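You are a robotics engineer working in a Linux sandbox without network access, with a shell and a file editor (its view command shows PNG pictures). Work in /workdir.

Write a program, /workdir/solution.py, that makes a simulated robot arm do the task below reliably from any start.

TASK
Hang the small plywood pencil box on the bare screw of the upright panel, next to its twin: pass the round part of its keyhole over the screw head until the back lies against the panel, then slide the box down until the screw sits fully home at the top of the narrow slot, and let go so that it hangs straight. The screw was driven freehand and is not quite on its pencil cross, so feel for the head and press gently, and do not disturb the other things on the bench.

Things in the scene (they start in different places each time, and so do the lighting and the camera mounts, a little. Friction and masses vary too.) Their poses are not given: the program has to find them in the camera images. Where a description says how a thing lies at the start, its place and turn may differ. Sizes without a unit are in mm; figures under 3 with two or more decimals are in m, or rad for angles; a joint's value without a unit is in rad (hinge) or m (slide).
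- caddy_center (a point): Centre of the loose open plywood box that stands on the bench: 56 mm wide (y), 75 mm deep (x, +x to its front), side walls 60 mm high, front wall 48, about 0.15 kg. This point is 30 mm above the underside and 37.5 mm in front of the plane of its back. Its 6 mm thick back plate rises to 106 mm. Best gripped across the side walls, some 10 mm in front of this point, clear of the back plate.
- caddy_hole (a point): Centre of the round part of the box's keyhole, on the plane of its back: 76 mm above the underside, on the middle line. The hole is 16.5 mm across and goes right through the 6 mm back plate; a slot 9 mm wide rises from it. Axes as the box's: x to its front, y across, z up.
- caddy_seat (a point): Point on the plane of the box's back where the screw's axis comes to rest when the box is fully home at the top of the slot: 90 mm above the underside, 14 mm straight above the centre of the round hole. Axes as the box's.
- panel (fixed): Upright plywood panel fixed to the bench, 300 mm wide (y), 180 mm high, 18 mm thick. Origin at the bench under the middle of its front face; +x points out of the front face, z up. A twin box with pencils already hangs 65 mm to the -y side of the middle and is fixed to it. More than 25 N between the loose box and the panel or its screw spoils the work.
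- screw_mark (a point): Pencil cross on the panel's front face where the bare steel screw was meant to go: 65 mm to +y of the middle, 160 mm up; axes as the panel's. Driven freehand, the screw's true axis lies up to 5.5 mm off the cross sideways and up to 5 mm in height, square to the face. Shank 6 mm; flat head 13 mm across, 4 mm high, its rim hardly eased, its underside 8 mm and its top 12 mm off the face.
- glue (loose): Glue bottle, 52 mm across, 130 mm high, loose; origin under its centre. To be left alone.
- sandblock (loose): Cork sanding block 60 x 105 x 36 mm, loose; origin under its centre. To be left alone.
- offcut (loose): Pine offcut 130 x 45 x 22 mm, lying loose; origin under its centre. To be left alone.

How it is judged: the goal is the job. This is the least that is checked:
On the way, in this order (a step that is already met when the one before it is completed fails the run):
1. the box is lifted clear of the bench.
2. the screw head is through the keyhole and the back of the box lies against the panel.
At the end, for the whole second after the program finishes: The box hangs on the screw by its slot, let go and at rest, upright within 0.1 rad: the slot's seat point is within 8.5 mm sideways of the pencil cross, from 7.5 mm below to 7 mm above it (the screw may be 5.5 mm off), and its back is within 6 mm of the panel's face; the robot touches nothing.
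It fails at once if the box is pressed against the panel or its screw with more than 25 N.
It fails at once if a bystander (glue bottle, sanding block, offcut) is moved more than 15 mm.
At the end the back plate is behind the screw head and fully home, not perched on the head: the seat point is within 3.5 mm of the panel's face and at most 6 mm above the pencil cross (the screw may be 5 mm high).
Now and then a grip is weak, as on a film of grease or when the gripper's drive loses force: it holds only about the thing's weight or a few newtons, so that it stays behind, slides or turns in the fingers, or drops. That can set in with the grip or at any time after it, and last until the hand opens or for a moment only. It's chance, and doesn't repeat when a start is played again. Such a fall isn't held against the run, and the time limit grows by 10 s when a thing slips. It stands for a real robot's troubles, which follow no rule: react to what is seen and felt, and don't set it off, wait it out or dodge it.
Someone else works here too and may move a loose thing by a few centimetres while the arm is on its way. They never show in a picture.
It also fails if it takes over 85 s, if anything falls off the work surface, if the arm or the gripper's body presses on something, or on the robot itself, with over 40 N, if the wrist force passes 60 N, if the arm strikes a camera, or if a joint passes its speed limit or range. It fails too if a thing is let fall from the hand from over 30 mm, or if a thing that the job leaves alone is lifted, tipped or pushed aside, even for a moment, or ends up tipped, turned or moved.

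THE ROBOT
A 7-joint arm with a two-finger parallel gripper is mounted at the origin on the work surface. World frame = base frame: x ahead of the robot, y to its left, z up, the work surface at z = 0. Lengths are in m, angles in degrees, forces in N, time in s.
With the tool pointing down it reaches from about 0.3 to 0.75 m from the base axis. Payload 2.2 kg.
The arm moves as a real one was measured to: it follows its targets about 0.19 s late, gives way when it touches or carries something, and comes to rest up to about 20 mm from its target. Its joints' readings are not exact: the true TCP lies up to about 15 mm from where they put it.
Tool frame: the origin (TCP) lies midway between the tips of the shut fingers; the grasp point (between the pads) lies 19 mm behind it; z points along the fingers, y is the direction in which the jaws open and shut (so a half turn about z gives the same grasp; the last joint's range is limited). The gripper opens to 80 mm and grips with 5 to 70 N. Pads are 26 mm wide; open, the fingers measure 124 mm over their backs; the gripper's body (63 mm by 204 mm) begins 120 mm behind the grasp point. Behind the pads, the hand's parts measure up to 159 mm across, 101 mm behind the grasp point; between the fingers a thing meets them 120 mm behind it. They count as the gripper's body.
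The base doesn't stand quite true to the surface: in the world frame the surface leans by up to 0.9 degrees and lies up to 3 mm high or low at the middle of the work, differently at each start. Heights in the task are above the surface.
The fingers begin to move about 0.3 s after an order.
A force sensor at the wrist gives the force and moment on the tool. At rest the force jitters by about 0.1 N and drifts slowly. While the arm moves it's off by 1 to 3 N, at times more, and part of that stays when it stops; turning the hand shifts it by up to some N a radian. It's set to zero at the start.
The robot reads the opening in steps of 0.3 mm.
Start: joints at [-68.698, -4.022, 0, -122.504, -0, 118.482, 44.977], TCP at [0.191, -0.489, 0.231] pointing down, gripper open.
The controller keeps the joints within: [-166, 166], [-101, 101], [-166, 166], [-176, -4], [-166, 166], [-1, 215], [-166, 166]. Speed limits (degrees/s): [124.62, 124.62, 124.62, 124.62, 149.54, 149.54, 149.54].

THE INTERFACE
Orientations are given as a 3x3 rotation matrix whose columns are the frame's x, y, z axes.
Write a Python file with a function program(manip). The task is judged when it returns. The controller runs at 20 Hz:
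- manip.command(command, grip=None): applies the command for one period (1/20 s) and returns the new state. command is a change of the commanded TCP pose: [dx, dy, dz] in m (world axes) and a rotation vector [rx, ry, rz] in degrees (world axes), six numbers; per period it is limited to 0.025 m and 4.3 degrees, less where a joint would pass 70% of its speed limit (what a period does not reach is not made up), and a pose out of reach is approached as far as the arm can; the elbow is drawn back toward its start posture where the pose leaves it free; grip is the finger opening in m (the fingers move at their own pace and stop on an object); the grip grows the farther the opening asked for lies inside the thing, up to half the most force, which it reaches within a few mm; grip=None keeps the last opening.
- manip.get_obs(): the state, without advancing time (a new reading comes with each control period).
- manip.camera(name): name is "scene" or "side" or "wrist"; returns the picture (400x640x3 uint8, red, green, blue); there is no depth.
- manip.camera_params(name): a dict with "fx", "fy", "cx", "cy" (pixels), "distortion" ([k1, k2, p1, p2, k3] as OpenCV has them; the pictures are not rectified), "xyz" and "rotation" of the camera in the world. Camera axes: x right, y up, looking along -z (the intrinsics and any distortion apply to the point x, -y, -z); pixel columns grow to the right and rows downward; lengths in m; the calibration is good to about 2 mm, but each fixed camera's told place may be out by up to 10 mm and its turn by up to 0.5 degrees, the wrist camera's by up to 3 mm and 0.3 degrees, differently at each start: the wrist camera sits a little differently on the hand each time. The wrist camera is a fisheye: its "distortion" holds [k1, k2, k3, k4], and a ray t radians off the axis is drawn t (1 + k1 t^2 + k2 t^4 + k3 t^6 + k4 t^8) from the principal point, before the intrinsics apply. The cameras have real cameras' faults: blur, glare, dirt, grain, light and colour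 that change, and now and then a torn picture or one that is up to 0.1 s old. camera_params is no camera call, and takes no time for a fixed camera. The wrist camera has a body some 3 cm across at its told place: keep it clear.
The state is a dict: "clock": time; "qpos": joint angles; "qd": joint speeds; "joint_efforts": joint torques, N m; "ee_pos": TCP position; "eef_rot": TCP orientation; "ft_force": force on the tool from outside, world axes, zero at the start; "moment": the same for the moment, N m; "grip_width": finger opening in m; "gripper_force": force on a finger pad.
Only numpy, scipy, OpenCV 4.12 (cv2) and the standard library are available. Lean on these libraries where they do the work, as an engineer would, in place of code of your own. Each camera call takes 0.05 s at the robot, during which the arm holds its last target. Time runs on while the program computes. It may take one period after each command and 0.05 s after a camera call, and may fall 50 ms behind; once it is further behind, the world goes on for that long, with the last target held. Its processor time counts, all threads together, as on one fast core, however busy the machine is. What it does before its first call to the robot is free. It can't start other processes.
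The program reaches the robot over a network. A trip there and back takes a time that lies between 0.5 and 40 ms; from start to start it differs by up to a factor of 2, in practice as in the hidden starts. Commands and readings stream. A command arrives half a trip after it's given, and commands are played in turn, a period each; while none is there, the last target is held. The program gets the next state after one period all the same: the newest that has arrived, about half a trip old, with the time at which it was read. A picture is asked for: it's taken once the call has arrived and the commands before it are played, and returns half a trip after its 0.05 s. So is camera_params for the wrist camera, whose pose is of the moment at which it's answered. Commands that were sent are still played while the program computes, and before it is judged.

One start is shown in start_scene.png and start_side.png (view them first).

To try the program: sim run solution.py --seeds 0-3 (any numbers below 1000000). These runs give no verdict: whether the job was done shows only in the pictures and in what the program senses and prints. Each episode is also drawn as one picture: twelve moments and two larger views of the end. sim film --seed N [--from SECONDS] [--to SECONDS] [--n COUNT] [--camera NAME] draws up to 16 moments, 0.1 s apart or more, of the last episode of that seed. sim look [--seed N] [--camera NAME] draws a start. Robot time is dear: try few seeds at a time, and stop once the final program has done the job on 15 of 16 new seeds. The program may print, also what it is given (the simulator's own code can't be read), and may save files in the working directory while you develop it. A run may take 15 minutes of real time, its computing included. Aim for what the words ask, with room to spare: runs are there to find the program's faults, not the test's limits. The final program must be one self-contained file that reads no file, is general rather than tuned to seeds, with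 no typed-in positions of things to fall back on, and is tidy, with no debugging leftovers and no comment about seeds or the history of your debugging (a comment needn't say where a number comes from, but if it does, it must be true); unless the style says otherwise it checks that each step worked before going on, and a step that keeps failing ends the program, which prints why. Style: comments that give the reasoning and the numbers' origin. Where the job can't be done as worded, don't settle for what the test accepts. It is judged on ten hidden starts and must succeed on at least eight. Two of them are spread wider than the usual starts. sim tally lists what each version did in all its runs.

View /workdir/start_scene.png

View /workdir/start_side.png

```bash
cd /workdir; ls -la; sim --help; sim run --help; sim film --help; sim look --help; nproc; python3 -V
```

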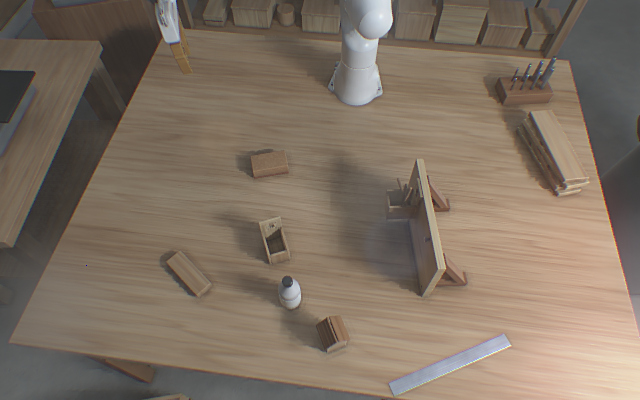

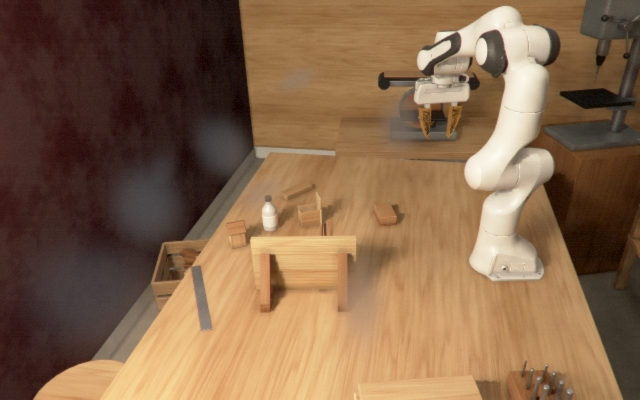

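```text
total 616
drwxr-xr-x  3 agent agent   4096 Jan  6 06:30 .
drwxr-xr-x 23 root  root    4096 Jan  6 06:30 ..
drwxr-xr-x  2 agent agent   4096 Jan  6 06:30 pics
-rw-r--r--  1 agent agent 280942 Jan  1  1970 start_scene.png
-rw-r--r--  1 agent agent 335091 Jan  1  1970 start_side.png
usage: sim [-h] {run,look,film,tally} ...

positional arguments:
  {run,look,film,tally}

options:
  -h, --help            show this help message and exit
usage: sim run [-h] [--seeds SEEDS] [--film] program

positional arguments:
  program

options:
  -h, --help     show this help message and exit
  --seeds SEEDS
  --film
usage: sim film [-h] [--seed SEED] [--from START] [--to STOP] [--n N]
                [--camera CAMERA]

options:
  -h, --help       show this help message and exit
  --seed SEED
  --from START
  --to STOP
  --n N
  --camera CAMERA
usage: sim look [-h] [--seed SEED] [--camera CAMERA]

options:
  -h, --help       show this help message and exit
  --seed SEED
  --camera CAMERA
4
Python 3.13.15
```

```bash
cd /workdir; for s in 0 1 2 3 4 5; do sim look --seed $s --camera scene; done; sim look --seed 0 --camera wrist; sim look --seed 0 --camera side; ls pics; sim tally
```

```text
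picture: /workdir/pics/look_1.png
picture: /workdir/pics/look_2.png
picture: /workdir/pics/look_3.png
picture: /workdir/pics/look_4.png
picture: /workdir/pics/look_5.png
picture: /workdir/pics/look_6.png
picture: /workdir/pics/look_7.png
picture: /workdir/pics/look_8.png
look_1.png
look_2.png
look_3.png
look_4.png
look_5.png
look_6.png
look_7.png
look_8.png
no runs yet
```

```bash
cd /workdir; python3 -c "
import cv2,numpy as np
im=[cv2.imread(f'pics/look_{i}.png') for i in range(1,9)]
print([i.shape for i in im])
cv2.imwrite('m.png',np.vstack([np.hstack(im[i:i+2]) for i in range(0,8,2)]))
"; python3 -c "import matplotlib" ; pip list 2>/dev/null
```

View /workdir/m.png

```text
[(400, 640, 3), (400, 640, 3), (400, 640, 3), (400, 640, 3), (400, 640, 3), (400, 640, 3), (400, 640, 3), (400, 640, 3)]
Traceback (most recent call last):
  File "<string>", line 1, in <module>
    import matplotlib
ModuleNotFoundError: No module named 'matplotlib'
```

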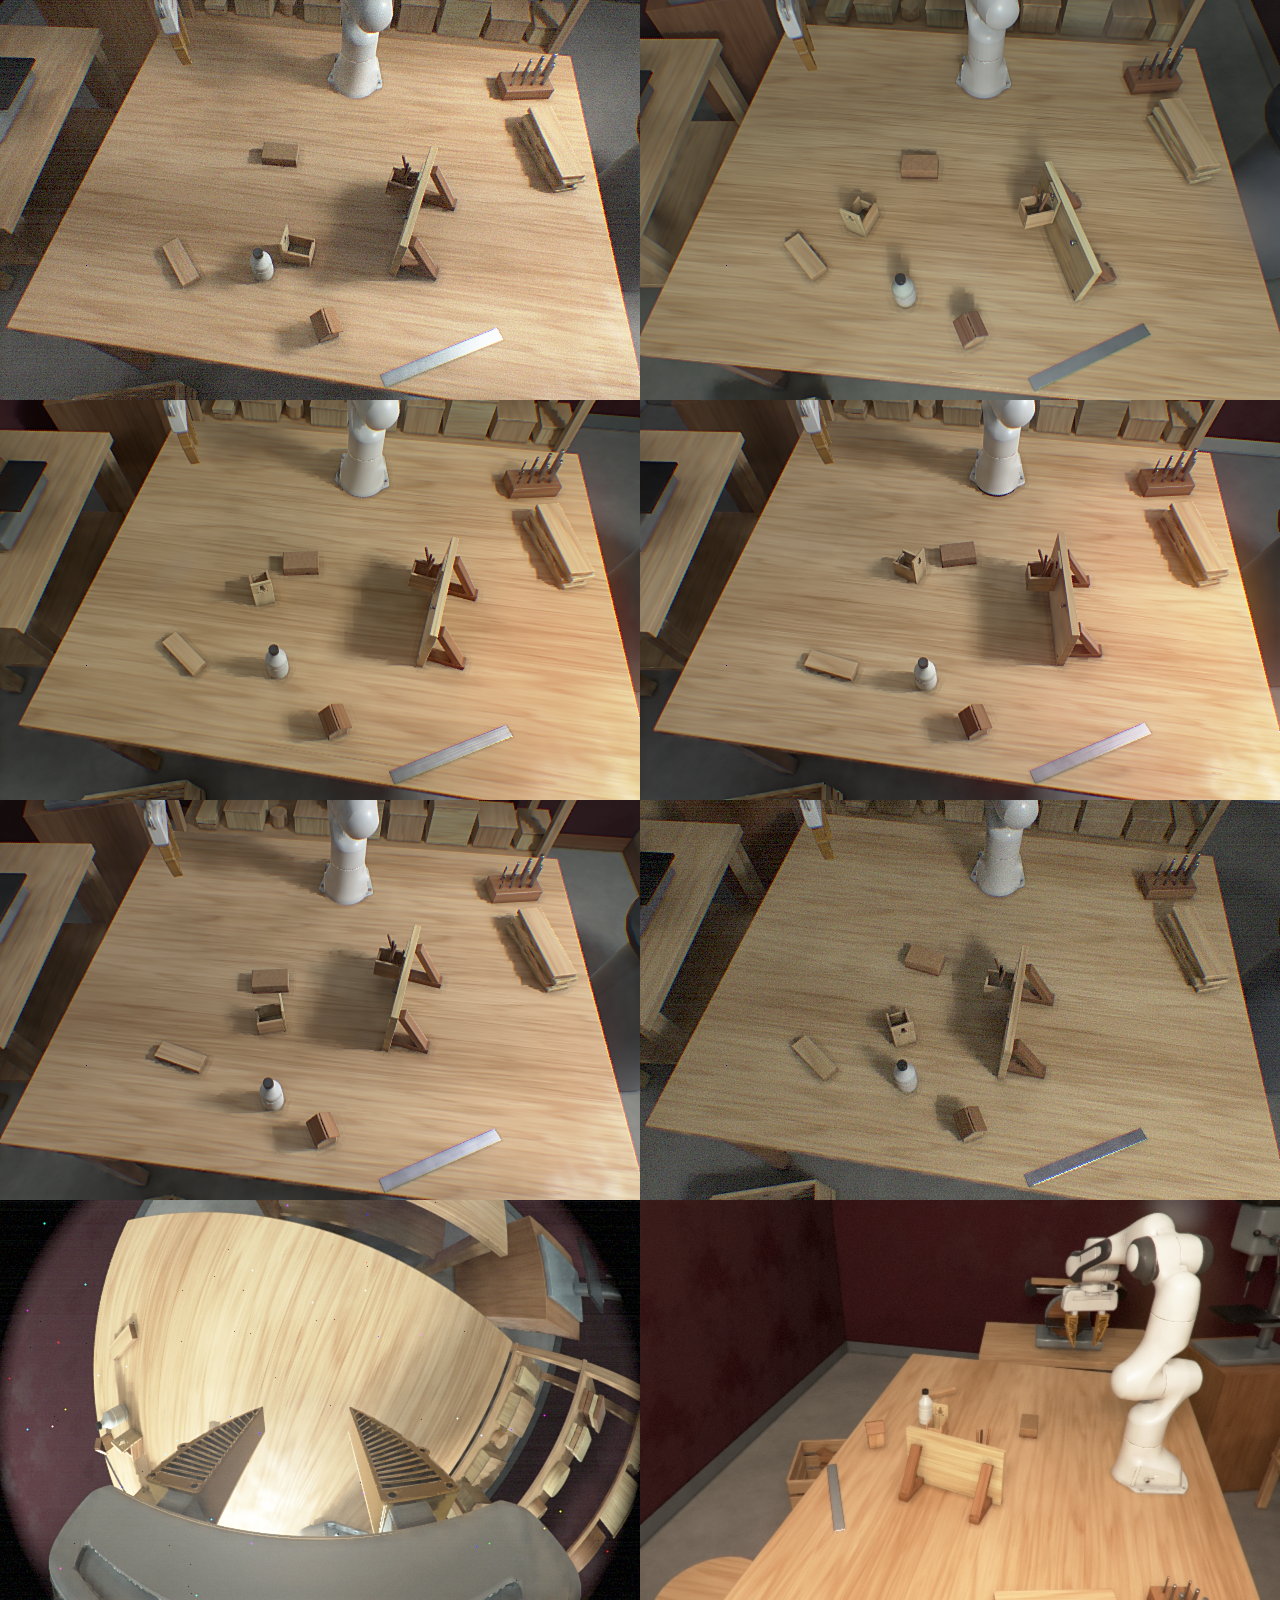

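```bash
cd /workdir; mkdir -p dev data; cat > dev/p0.py <<'E'
import numpy as np, cv2, pickle
np.set_printoptions(precision=4,suppress=True,linewidth=150)
def program(m):
    o=m.get_obs(); print(o)
    for n in ('scene','side','wrist'):
        p=m.camera_params(n); print(n,p)
    R=np.array(o['eef_rot']); print(R.T@(np.array(p['xyz'])-o['ee_pos']), R.T@np.array(p['rotation']))
E
sim run dev/p0.py --seeds 0-1
```

```text
seed 0: ran (1.31 s)
  peaks (forces smoothed over 0.04 s; joint_speed as a share of its limit): {'wrist_N': 0.06, 'joint_speed': 0.0}
  printed:
    {'clock': 0.0, 'qpos': array([ -68.6981,   -3.6   ,    0.0009, -122.6503,   -0.    ,  118.4633,   44.9781]), 'qd': array([-0.0746, -0.0505, -0.0606, -0.0416,  0.0293,  0.1605,  0.0131]), 'joint_efforts': array([ -0.1485, -29.1212,  -0.1087,  23.6903,   0.5564,   2.6761,   0.0963]), 'ee_pos': array([ 0.19  , -0.4873,  0.226 ]), 'eef_rot': array([[ 0.3633, -0.9317, -0.0037],
           [-0.9316, -0.3633,  0.0095],
           [-0.0102,  0.    , -0.9999]]), 'ft_force': array([0., 0., 0.]), 'moment': array([-0.0027, -0.0017, -0.004 ]), 'gripper_force': 0.0, 'grip_width': 0.08035999999999999}
    scene {'fx': 427.635, 'fy': 427.635, 'cx': 318.22, 'cy': 199.32, 'distortion': array([0., 0., 0., 0., 0.]), 'xyz': array([1.0982, 0.0236, 1.0607]), 'rotation': array([[-0.145 , -0.8465,  0.5122],
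           [ 0.9893, -0.1329,  0.0603],
           [ 0.017 ,  0.5155,  0.8567]])}
    side {'fx': 512.1111111111111, 'fy': 512.1111111111111, 'cx': 324.9444444444444, 'cy': 211.94444444444443, 'distortion': array([-0.0057,  0.    ,  0.    ,  0.    ,  0.    ]), 'xyz': array([0.2625, 1.3582, 0.957 ]), 'rotation': array([[-0.9777,  0.1215, -0.1713],
           [-0.2092, -0.4925,  0.8448],
           [ 0.0183,  0.8618,  0.5069]])}
    wrist {'fx': 213.94, 'fy': 214.3, 'cx': 322.46, 'cy': 189.86, 'distortion': array([-0.018 , -0.0067,  0.0014, -0.0001]), 'xyz': array([ 0.203 , -0.5656,  0.4102]), 'rotation': array([[-0.9314,  0.3512,  0.0956],
           [-0.364 , -0.8987, -0.2446],
           [ 0.0001, -0.2626,  0.9649]])}
    [ 0.0758  0.0164 -0.1849] [[ 0.0008  0.9675  0.2527]
     [ 1.     -0.0007 -0.0003]
     [-0.0001  0.2527 -0.9675]]
seed 1: ran (1.31 s)
  peaks (forces smoothed over 0.04 s; joint_speed as a share of its limit): {'wrist_N': 0.1, 'joint_speed': 0.0}
  printed:
    {'clock': 0.0, 'qpos': array([ -68.6975,   -3.6002,    0.0001, -122.6512,    0.0002,  118.4647,   44.9769]), 'qd': array([-0.0535,  0.0095,  0.066 ,  0.0812,  0.0431,  0.1138,  0.0332]), 'joint_efforts': array([  0.2777, -29.1523,   0.3618,  23.7461,   0.6307,   2.6938,   0.0942]), 'ee_pos': array([ 0.19  , -0.4873,  0.226 ]), 'eef_rot': array([[ 0.3633, -0.9317, -0.0037],
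           [-0.9316, -0.3633,  0.0095],
           [-0.0102, -0.    , -0.9999]]), 'ft_force': array([0., 0., 0.]), 'moment': array([ 0.004 , -0.0091,  0.0027]), 'gripper_force': 0.0, 'grip_width': 0.08035999999999999}
    scene {'fx': 427.635, 'fy': 427.635, 'cx': 318.22, 'cy': 199.32, 'distortion': array([0., 0., 0., 0., 0.]), 'xyz': array([1.115 , 0.013 , 1.0081]), 'rotation': array([[-0.0935, -0.8401,  0.5343],
           [ 0.9956, -0.0833,  0.0432],
           [ 0.0081,  0.536 ,  0.8442]])}
    side {'fx': 512.1111111111111, 'fy': 512.1111111111111, 'cx': 324.9444444444444, 'cy': 211.94444444444443, 'distortion': array([-0.0057,  0.    ,  0.    ,  0.    ,  0.    ]), 'xyz': array([0.2738, 1.3809, 0.9595]), 'rotation': array([[-0.9829,  0.0883, -0.1615],
           [-0.184 , -0.4954,  0.849 ],
           [-0.0051,  0.8642,  0.5032]])}
    wrist {'fx': 213.94, 'fy': 214.3, 'cx': 322.46, 'cy': 189.86, 'distortion': array([-0.018 , -0.0067,  0.0014, -0.0001]), 'xyz': array([ 0.203 , -0.5656,  0.4102]), 'rotation': array([[-0.9314,  0.3512,  0.0956],
           [-0.364 , -0.8987, -0.2446],
           [ 0.0001, -0.2626,  0.9649]])}
    [ 0.0758  0.0164 -0.1849] [[ 0.0008  0.9675  0.2527]
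     [ 1.     -0.0007 -0.0003]
     [-0.0001  0.2527 -0.9675]]
2 run
```

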